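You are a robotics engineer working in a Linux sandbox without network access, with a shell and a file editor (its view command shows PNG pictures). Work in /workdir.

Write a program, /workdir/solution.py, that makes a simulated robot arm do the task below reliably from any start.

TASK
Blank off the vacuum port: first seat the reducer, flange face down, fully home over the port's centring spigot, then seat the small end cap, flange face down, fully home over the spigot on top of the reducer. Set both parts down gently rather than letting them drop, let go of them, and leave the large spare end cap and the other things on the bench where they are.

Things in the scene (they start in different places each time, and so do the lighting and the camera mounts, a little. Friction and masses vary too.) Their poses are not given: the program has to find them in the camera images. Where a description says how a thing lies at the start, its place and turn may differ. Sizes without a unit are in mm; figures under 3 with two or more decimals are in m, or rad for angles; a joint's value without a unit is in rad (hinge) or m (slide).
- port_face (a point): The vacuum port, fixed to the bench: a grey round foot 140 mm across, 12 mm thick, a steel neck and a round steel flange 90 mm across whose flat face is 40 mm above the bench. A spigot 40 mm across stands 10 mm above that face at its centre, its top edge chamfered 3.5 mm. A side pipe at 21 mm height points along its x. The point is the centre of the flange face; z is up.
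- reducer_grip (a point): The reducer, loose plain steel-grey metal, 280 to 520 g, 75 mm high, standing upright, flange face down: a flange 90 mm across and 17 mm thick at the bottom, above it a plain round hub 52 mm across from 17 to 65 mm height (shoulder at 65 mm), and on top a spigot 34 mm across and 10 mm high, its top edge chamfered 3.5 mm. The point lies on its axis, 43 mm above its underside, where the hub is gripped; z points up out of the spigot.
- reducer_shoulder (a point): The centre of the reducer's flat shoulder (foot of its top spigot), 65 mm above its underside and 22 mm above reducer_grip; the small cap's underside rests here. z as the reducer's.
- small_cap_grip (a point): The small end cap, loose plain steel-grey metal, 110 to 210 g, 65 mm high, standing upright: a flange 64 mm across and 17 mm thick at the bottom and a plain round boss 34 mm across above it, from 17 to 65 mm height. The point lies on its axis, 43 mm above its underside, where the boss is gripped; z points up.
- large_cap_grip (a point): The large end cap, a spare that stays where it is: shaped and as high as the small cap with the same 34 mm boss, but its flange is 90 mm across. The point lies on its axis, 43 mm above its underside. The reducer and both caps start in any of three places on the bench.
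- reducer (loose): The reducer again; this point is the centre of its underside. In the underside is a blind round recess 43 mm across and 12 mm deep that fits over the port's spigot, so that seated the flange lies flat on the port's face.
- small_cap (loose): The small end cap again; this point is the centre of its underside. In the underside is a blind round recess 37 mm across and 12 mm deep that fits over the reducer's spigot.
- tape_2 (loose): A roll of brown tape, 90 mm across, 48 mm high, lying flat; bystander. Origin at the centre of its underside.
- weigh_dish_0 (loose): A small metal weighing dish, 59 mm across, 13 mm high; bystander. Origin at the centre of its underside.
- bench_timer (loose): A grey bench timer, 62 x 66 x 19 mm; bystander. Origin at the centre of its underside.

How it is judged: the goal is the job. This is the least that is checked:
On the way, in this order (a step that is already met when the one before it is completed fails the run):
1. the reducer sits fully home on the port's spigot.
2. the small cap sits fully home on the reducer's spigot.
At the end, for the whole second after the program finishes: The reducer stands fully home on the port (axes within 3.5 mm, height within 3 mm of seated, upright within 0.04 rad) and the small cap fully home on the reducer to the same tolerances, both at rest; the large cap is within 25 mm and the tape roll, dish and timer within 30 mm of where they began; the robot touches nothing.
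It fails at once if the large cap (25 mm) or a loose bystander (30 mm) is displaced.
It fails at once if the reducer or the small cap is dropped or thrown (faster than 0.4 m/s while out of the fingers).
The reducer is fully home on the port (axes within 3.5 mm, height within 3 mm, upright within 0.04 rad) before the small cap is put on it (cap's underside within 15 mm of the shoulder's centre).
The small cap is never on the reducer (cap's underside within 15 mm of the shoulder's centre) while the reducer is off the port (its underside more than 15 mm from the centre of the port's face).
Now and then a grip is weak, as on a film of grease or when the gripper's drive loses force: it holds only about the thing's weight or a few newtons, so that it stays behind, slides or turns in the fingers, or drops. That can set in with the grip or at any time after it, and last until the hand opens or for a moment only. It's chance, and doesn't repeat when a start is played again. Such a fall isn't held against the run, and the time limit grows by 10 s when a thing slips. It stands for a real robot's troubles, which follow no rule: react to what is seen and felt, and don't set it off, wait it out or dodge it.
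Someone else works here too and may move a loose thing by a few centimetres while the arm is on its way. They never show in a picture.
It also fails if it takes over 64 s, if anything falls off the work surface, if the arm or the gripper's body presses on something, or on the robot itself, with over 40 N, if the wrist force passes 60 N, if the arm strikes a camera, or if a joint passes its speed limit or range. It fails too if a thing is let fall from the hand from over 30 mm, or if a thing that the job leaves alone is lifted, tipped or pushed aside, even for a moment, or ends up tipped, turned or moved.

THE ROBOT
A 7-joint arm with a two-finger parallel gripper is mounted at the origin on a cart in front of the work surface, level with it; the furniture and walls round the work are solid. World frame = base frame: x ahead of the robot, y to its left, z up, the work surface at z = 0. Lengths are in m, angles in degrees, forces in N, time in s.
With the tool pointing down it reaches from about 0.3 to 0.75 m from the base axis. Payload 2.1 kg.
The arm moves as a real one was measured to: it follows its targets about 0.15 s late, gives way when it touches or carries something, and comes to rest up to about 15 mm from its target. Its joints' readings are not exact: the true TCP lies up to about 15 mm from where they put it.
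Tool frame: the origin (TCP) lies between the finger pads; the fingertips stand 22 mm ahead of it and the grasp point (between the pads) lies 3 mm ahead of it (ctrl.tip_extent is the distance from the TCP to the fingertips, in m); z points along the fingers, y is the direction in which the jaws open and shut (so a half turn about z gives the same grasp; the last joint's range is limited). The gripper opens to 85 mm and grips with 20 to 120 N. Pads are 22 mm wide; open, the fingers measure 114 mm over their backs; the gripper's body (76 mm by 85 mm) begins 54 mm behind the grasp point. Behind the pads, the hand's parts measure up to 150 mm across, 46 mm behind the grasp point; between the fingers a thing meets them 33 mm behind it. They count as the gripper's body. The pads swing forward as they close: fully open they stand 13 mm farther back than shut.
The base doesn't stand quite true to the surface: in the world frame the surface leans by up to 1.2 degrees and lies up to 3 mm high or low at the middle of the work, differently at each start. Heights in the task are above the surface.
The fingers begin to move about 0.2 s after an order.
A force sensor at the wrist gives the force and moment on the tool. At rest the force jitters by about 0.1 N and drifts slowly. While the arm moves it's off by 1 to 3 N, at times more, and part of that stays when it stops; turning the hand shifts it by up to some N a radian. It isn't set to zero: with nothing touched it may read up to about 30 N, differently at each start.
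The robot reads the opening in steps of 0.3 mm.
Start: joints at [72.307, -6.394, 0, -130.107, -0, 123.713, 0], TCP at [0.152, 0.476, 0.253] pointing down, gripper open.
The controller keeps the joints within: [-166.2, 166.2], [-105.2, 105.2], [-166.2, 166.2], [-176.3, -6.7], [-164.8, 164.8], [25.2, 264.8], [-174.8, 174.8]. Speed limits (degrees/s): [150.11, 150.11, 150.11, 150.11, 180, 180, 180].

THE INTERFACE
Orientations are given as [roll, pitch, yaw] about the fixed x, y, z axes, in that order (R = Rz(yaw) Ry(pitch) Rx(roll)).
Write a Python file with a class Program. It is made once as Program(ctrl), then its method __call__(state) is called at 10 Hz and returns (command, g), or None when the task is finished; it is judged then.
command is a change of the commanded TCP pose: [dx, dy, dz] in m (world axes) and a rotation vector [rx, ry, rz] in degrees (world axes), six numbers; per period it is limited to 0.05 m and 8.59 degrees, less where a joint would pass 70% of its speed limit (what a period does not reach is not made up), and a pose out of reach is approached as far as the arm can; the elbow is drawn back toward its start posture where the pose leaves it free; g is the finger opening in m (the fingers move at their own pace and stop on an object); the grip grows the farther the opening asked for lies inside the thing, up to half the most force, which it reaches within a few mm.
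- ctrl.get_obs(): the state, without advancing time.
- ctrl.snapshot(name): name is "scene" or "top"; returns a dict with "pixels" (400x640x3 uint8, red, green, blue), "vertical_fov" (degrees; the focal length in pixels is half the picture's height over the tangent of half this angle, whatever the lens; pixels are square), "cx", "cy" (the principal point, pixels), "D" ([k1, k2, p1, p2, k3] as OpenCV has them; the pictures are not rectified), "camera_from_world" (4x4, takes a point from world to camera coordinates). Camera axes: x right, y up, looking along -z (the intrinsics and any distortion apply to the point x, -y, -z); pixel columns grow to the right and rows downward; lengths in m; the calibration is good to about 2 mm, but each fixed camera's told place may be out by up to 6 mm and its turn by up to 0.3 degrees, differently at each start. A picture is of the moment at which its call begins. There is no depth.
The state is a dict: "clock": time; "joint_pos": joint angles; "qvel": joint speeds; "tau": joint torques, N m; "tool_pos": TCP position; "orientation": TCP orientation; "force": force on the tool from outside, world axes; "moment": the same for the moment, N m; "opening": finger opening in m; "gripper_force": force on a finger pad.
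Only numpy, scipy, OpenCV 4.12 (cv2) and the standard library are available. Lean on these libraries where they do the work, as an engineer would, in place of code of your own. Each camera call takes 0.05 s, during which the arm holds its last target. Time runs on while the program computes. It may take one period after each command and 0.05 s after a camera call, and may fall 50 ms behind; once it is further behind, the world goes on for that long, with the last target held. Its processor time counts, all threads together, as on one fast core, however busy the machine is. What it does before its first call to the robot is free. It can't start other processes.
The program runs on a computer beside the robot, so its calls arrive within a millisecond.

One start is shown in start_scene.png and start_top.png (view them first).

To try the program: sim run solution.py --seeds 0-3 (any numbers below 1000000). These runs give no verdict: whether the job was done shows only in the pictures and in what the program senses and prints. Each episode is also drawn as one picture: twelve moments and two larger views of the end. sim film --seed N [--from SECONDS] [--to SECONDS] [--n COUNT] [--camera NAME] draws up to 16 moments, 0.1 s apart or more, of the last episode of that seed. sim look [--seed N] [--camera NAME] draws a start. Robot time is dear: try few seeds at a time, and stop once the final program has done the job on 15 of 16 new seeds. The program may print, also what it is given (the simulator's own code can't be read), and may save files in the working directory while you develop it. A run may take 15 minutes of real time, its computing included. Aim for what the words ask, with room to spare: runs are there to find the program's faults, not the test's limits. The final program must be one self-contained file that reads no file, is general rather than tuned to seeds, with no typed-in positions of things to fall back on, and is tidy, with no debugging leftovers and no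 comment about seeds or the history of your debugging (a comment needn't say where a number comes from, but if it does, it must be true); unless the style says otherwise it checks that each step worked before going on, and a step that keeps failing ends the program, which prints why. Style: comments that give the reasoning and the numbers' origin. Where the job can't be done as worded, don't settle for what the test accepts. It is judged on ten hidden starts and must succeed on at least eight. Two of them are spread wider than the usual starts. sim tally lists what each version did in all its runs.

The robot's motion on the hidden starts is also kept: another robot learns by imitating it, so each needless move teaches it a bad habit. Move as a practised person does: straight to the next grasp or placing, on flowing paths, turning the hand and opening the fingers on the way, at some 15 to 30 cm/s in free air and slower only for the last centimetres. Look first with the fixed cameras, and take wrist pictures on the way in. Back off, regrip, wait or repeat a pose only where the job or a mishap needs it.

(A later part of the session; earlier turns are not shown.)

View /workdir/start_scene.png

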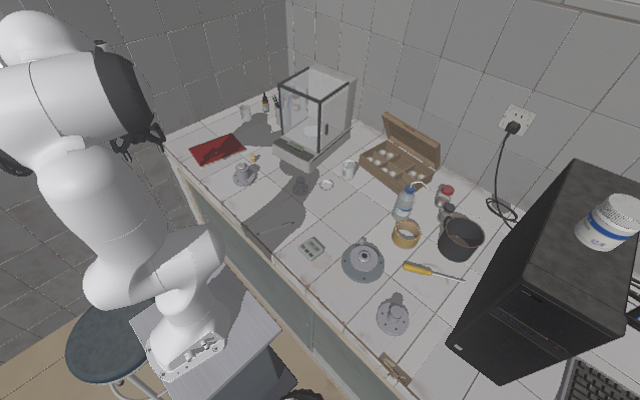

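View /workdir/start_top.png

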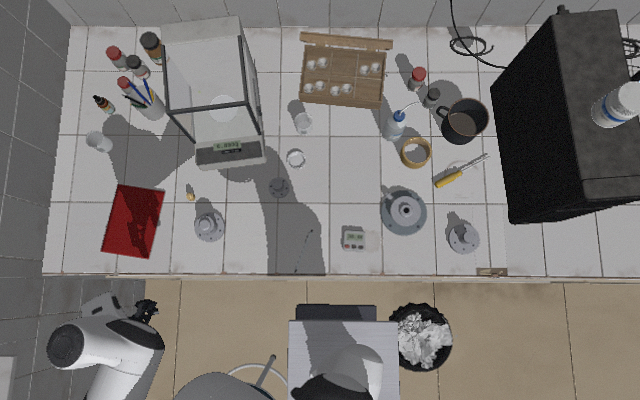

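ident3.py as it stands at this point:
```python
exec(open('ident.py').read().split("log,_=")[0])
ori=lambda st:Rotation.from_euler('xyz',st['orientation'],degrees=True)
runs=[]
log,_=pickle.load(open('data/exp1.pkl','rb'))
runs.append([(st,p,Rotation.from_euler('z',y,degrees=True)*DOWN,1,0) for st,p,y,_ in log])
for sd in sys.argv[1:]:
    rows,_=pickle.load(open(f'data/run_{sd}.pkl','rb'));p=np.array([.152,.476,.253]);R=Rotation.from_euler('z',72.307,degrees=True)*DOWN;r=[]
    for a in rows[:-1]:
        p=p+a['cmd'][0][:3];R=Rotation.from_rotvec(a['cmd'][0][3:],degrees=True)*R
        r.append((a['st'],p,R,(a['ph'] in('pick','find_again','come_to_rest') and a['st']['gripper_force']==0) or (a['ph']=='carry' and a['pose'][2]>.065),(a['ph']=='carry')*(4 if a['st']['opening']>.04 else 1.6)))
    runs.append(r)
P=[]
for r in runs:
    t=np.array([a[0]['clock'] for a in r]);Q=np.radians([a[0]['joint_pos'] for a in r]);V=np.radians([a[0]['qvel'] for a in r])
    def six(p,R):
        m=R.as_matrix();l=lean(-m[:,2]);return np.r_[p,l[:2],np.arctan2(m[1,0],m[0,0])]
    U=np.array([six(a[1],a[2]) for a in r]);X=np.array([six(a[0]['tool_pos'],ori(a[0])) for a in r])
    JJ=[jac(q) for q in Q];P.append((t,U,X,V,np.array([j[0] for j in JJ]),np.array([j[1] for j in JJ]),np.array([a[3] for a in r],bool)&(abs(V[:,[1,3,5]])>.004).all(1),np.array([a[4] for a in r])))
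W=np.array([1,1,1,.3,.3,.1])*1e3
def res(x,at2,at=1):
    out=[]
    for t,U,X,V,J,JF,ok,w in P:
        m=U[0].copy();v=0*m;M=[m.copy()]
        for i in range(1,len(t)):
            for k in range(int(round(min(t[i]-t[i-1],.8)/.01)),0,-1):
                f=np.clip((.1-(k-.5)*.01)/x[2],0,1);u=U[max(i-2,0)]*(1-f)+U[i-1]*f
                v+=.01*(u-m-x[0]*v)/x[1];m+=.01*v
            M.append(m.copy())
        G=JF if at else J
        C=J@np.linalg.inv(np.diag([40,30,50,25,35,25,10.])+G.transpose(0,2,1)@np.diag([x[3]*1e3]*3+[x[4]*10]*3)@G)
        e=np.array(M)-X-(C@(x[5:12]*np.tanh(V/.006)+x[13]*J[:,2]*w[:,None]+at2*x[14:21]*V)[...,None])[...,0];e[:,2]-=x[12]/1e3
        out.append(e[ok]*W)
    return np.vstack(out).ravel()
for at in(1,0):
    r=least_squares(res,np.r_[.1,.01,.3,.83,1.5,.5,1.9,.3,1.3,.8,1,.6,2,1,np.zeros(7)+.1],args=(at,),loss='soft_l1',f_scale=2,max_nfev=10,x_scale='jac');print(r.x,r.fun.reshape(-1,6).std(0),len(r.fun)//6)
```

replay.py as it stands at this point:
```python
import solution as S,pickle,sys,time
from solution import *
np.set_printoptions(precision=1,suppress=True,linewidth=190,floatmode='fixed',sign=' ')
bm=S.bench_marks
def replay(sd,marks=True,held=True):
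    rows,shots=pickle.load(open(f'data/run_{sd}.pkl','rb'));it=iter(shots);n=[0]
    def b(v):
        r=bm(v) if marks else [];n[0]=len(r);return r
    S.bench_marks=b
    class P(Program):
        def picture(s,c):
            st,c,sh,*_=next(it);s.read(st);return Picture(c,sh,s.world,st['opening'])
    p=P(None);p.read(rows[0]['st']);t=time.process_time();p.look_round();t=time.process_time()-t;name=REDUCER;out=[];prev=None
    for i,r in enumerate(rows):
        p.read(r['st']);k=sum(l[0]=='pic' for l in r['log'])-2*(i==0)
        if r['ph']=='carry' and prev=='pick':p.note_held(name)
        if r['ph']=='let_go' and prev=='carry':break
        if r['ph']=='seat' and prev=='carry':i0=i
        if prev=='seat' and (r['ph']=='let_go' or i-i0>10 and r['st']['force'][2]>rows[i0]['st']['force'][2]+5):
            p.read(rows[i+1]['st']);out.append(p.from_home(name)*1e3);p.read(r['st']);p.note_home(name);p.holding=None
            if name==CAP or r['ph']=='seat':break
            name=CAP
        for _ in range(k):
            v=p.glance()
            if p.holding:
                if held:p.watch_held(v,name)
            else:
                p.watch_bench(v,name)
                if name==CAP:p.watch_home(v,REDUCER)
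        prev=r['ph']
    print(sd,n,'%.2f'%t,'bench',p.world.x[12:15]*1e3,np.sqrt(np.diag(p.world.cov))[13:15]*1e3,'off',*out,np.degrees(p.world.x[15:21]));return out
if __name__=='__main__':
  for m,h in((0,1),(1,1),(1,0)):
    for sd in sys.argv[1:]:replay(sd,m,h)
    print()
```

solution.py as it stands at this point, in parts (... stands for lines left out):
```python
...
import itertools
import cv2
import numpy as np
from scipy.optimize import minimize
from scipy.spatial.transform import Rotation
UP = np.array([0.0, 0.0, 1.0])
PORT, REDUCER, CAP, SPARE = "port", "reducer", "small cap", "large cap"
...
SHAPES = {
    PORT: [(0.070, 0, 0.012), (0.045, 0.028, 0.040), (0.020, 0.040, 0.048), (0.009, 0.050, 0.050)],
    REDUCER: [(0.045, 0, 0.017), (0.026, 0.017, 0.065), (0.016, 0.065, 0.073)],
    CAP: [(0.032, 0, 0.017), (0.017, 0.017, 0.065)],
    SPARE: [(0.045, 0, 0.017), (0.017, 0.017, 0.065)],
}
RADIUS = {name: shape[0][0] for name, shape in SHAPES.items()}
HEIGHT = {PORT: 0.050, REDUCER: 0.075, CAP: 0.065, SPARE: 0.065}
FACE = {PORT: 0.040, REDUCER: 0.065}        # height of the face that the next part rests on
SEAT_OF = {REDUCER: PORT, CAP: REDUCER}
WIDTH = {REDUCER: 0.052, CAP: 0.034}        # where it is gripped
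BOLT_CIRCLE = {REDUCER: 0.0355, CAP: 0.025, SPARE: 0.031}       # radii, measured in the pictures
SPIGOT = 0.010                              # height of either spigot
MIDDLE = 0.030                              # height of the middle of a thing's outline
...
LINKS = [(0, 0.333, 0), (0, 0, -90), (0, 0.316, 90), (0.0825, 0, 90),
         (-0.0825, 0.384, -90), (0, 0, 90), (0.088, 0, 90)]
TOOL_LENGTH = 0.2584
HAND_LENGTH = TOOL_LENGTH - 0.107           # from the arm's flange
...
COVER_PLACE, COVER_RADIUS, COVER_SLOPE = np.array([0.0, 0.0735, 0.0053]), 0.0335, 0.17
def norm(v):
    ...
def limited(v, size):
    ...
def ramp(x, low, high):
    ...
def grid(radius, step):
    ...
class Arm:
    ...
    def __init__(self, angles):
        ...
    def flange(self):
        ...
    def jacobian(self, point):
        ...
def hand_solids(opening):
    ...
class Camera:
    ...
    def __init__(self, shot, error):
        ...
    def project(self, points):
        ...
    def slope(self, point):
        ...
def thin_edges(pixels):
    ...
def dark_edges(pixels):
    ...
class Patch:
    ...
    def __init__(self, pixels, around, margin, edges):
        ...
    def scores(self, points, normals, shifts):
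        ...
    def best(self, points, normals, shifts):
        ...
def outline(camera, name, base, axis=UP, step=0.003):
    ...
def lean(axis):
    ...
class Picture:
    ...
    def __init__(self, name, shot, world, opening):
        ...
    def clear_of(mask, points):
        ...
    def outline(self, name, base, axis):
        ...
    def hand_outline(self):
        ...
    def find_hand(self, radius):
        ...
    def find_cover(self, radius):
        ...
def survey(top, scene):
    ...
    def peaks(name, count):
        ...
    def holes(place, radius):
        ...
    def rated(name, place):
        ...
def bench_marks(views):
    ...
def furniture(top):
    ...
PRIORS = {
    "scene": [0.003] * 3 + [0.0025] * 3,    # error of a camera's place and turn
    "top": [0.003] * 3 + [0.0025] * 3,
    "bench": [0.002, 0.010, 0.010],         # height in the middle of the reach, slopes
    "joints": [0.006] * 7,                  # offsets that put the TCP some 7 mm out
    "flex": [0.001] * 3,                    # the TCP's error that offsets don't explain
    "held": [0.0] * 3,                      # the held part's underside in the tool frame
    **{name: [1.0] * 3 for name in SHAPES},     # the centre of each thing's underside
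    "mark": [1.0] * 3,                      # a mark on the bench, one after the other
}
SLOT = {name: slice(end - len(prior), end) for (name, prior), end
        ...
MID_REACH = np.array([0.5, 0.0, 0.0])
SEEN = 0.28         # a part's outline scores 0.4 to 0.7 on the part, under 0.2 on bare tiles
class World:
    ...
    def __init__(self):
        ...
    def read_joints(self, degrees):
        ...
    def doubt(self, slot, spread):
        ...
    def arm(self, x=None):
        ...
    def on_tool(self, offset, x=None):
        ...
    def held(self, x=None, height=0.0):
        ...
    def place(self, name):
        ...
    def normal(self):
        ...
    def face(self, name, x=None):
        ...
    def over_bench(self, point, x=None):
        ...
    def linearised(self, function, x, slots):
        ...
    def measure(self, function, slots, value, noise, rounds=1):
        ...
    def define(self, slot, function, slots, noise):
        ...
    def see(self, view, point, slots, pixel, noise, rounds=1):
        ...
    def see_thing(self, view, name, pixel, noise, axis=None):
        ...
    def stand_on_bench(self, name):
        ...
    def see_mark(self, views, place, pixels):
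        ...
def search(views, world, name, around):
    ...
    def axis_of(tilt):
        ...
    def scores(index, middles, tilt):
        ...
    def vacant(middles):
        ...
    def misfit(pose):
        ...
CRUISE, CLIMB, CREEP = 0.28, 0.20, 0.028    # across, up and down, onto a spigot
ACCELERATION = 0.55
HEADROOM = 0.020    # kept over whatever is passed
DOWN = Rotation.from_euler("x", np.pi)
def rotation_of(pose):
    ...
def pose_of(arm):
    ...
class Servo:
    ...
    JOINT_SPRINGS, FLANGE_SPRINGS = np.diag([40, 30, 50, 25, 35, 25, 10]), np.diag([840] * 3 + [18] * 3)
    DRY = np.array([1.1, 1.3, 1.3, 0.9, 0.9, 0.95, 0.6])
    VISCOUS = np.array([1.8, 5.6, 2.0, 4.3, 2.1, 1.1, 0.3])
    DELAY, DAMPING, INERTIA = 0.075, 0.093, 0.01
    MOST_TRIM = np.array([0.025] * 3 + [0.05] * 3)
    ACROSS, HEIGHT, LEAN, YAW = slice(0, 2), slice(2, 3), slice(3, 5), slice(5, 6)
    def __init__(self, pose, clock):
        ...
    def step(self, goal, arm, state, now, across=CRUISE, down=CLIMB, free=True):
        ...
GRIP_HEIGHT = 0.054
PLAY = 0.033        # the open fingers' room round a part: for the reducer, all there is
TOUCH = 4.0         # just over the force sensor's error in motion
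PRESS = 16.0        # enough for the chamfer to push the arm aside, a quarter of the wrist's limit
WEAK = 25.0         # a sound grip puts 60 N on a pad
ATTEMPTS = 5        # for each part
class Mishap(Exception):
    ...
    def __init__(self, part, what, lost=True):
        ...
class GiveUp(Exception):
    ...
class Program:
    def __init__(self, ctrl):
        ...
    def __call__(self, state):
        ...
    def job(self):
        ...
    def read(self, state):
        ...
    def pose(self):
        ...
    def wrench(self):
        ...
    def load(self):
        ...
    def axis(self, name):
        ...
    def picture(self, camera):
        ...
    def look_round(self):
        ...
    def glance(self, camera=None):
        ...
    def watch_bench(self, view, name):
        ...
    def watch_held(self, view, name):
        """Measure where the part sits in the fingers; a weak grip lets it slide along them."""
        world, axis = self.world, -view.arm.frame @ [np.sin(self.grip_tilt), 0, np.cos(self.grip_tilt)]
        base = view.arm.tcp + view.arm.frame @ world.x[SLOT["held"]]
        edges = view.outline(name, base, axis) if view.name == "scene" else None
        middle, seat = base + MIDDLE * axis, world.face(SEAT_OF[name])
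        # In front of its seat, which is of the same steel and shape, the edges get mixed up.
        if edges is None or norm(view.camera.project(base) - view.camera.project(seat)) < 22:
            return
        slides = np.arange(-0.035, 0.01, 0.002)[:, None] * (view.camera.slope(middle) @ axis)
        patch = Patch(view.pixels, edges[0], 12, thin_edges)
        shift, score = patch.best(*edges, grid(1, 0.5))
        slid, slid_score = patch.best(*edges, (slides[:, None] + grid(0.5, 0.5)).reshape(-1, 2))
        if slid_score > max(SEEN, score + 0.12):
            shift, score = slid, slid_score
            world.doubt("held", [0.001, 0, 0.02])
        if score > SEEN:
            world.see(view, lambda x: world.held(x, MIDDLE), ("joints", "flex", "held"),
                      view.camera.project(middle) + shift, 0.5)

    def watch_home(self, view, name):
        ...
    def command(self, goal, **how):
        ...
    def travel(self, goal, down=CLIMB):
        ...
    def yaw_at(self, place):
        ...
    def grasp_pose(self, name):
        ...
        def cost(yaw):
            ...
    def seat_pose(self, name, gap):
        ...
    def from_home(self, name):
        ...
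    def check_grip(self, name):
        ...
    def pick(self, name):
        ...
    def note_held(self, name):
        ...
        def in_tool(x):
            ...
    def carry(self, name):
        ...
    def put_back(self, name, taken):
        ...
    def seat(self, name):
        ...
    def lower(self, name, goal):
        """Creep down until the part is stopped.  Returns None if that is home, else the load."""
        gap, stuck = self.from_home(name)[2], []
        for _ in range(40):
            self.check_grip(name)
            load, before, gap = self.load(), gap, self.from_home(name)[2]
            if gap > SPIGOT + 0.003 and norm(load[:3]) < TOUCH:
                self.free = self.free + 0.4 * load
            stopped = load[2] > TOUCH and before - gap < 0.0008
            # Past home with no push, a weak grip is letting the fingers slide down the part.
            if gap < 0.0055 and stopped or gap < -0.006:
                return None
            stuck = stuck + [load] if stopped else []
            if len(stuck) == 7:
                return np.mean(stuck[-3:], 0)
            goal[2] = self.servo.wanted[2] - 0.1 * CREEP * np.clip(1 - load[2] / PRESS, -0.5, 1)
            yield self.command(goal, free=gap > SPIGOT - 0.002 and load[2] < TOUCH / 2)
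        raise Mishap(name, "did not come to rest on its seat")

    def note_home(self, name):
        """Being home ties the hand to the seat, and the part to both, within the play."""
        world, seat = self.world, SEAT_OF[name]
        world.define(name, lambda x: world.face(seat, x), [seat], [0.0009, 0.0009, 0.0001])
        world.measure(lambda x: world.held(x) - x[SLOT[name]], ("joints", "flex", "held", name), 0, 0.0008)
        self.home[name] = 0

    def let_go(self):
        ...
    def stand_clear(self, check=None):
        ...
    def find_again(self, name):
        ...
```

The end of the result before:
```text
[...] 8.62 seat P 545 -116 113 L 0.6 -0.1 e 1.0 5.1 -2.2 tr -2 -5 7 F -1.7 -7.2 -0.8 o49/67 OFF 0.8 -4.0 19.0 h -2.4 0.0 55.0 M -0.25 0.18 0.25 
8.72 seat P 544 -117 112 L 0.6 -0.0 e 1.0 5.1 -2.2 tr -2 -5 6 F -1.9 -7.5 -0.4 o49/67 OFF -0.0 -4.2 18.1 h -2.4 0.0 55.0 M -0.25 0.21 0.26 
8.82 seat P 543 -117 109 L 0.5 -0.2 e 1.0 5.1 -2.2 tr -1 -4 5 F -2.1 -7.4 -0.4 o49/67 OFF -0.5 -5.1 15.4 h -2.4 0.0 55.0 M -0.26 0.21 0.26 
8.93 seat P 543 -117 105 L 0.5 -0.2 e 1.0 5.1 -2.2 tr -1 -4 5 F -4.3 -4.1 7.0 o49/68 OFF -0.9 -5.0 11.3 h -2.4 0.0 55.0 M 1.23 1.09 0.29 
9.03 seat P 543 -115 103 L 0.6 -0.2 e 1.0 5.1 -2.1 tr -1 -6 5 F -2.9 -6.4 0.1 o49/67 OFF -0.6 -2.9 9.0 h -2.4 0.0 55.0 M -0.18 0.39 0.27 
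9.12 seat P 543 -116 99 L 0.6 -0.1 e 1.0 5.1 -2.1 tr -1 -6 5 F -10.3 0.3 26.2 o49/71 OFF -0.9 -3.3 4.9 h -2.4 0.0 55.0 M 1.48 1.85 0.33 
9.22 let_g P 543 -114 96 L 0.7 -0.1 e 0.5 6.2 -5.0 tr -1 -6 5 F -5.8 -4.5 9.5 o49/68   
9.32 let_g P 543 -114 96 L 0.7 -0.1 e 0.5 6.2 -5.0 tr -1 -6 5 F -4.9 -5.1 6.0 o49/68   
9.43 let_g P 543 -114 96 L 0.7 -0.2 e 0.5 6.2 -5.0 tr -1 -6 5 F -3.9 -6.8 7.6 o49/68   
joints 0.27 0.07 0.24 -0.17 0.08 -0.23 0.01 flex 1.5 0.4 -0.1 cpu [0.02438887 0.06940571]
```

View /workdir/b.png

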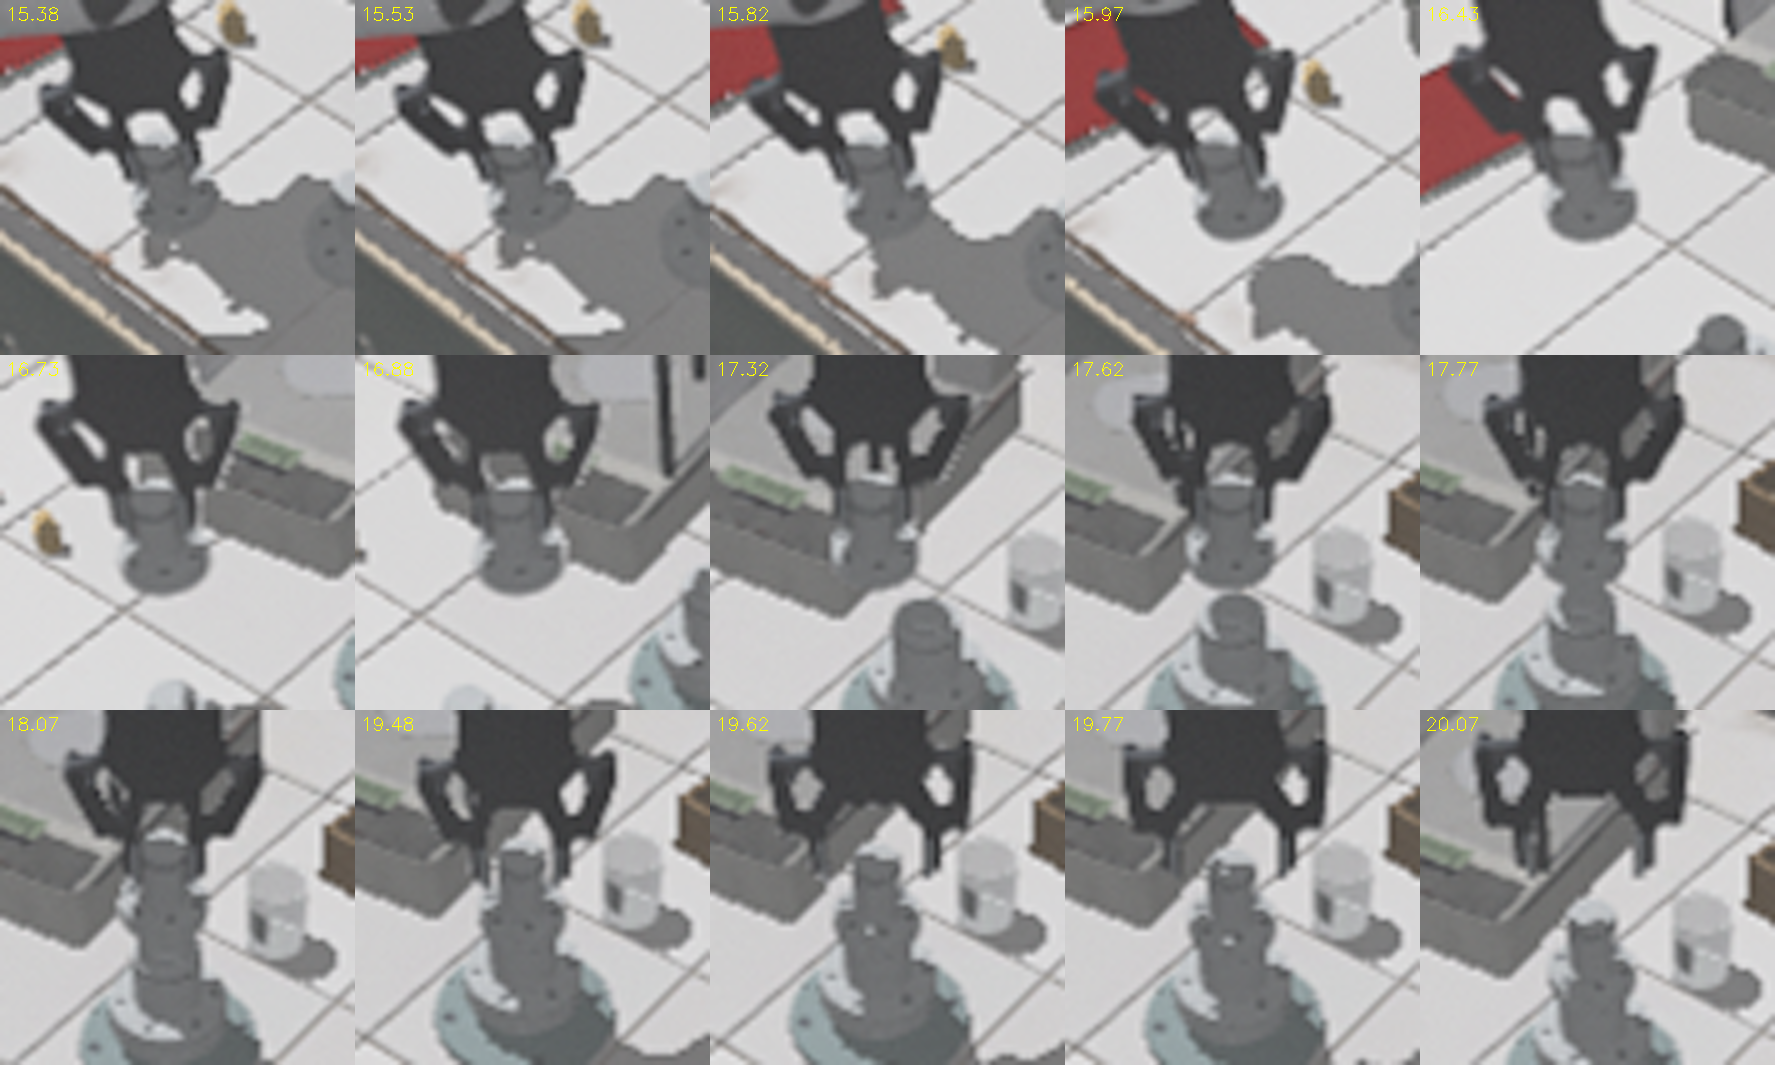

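```bash
cd /workdir; export OMP_NUM_THREADS=1 OPENBLAS_NUM_THREADS=1; python3 - <<'E'
def rep(a,b):
    global s
    assert a in s,a
    s=s.replace(a,b)
def cut(a,b,new):
    global s
    i=s.index(a);j=s.index(b,i);s=s[:i]+new+s[j:]
s=open('p2.py').read()
rep('''        base = view.arm.tcp + view.arm.frame @ world.x[SLOT["held"]]
''','''        base = world.held()
''')
cut("        slides = np.arange","        if score > SEEN:\n            world.see(view, lambda x: world.held",'''        patch, down = Patch(view.pixels, edges[0], 12, thin_edges), -view.camera.slope(middle) @ axis
        shift, score = patch.best(*edges, grid(0.5, 0.5))

        # A slide has to show at the flange's lower rim too: where the flange is evenly shaded,
        # the outline's upper rim would settle on that edge and pass for a slide of 17 mm.
        slides = np.arange(0, 0.035, 0.002)[:, None, None] * down + grid(0.5, 0.5)
        slid, slid_score = patch.best(*edges, slides.reshape(-1, 2))
        depth = edges[0] @ down / norm(down)
        rim = [part[depth > depth.max() - 0.012 * norm(down)] for part in edges]
        (was, now), (rim_was, rim_now) = (patch.scores(*part, np.array([[0, 0], slid])) for part in (edges, rim))
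        if slid @ down > 0.8 * norm(down) and now > max(SEEN, was + 0.1) and rim_now > max(0.4, rim_was):
            shift, score = slid, slid_score
            world.doubt("held", [0.0005, 0, 0.02])
''')
rep('''            # Past home with no push, a weak grip is letting the fingers slide down the part.
            if gap < 0.0055 and stopped or gap < -0.006:''','''            # Weak fingers can't push: they slide on down the part once it stands.
            if gap < 0.0055 and stopped or gap < -0.005 and self.state["gripper_force"] < WEAK:''')
rep('''        world.define(name, lambda x: world.face(seat''','''        if abs(self.from_home(name)[2]) > 0.003:        # more than the estimate errs: it has slid
            world.doubt("held", [0, 0, 0.02])
        world.define(name, lambda x: world.face(seat''')
open('p2.py','w').write(s)
s=open('ident3.py').read()
s=s.replace("[a[4] for a in r])))","[a[4] for a in r]),np.array([a[0]['tau'] for a in r])))").replace("ok,w in P","ok,w,T in P").replace("+at2*x[14:21]*V","+x[14:21]*V+at2*(x[21]*abs(T)*np.tanh(V/.006)+x[22]*T)/30").replace("np.zeros(7)+.1]","1.7,5.6,2,4.3,2,1.1,.3,.1,.1]").replace("max_nfev=10","max_nfev=6")
open('ident4.py','w').write(s)
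s=open('replay.py').read()
s=s.replace("if held:p.watch_held(v,name)","h=p.world.x[27];p.watch_held(v,name)\n                if abs(p.world.x[27]-h)>.002:print('   slide',r['st']['clock'],(p.world.x[27]-h)*1e3)").replace("((0,1),(1,1),(1,0))","((1,1),)").replace("        if r['ph']=='seat' and prev","        if r['ph']=='pick':p.holding=None\n        if r['ph']=='seat' and prev")
open('replay.py','w').write(s)
E
cat p1.py p2.py > solution.py; python3 ident4.py 31 35 44 54 2>/dev/null & python3 replay.py 50 54 31 35 44 49 & python3 replay.py 58 25 6 7 8 11 20; wait
```

```text
58 [34] 0.94 bench [-1.3 -7.4 13.6] [ 3.0  2.2] off [ 1.6 -1.1 -0.3] [ 1.9  0.3 -1.1] [ 0.3  0.0  0.3 -0.2  0.2  0.0]
25 [59] 0.74 bench [  0.2 -14.2  -7.4] [ 2.5  2.0] off [-0.9 -0.6 -0.8] [-0.7 -1.2  0.5] [ 0.4  0.3  0.3 -0.3  0.3  0.1]
   slide 3.8417 29.990988311381166
6 [29] 0.83 bench [  1.4 -10.6   1.8] [ 3.3  3.3] off [ 0.3  0.2  0.2 -0.1 -0.0 -0.2]
7 [39] 0.67 bench [  0.6  14.2  12.9] [ 2.6  2.1] off [-0.3  0.0  1.1] [-0.9 -0.1  2.5] [ 0.2  0.2  0.5 -0.2  0.2  0.1]
8 [30] 0.79 bench [ 0.8 -3.9 -2.9] [ 2.8  2.1] off [-0.1  0.3 -0.2] [ 0.7 -0.6  0.3] [ 0.2  0.3  0.3 -0.1  0.3  0.0]
11 [32] 0.88 bench [-0.3  8.3 -9.6] [ 3.1  2.5] off [ 1.6 -0.1  2.5] [-2.1 -0.3 -0.7] [ 0.4  0.3  0.3 -0.2  0.3  0.1]
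20 [39] 0.69 bench [  1.5  15.6 -14.1] [ 2.4  1.9] off [ 0.6  1.6 -0.8] [ 2.0 -0.5 -0.3] [ 0.4  0.3  0.2 -0.1  0.1  0.0]

50 [35] 0.71 bench [ 0.5 -8.5  7.3] [ 2.8  2.1] off [ 1.1 -0.3  0.4] [-0.0 -1.3  1.5] [ 0.5  0.2  0.2 -0.2  0.2  0.1]
   slide 4.275 5.146278013361975
54 [41] 0.97 bench [ 0.1 -3.8  6.1] [ 3.0  2.5] off [ 0.9 -2.2  1.7] [ 0.2  0.2  0.3 -0.1  0.1 -0.1]
31 [30] 0.93 bench [  0.6  19.9   3.2] [ 3.0  2.1] off [ 3.4  0.1  0.4] [ 0.1  2.1 -0.5] [ 0.4  0.2  0.2 -0.1  0.2 -0.2]
35 [35] 1.01 bench [ 1.2  0.9  6.0] [ 3.0  2.2] off [ 0.1  1.0 -1.5] [-0.2  0.3 -0.2] [ 0.4  0.1  0.2 -0.1  0.2 -0.1]
44 [57] 1.00 bench [  0.5  15.1 -16.2] [ 2.6  2.2] off [ 1.2  0.2  0.0] [-0.1  0.9 -0.3] [ 0.2  0.2  0.4 -0.1  0.3  0.1]
49 [39] 0.80 bench [  1.0   3.0  14.2] [ 2.7  2.2] off [ 1.0  0.6 -1.1] [-0.8  0.6  0.0] [ 0.3  0.3  0.3 -0.1  0.3  0.0]

[ 0.087  0.007  0.422  0.948  2.25   0.704  0.879  1.103  0.805  0.821  0.856  0.542 -1.28   0.562  2.805  6.665  1.609  5.121  1.333  0.988  0.578  0.142  2.353] [3.557 6.866 2.692 1.937 2.652 2.035] 247
[0.087 0.008 0.331 1.05  2.841 0.678 1.132 1.613 1.08  0.934 1.079 0.714 3.218 0.927 4.029 7.746 1.562 5.236 2.097 1.002 0.573 0.1   0.1  ] [3.567 6.765 2.704 2.084 2.906 2.152] 247
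```

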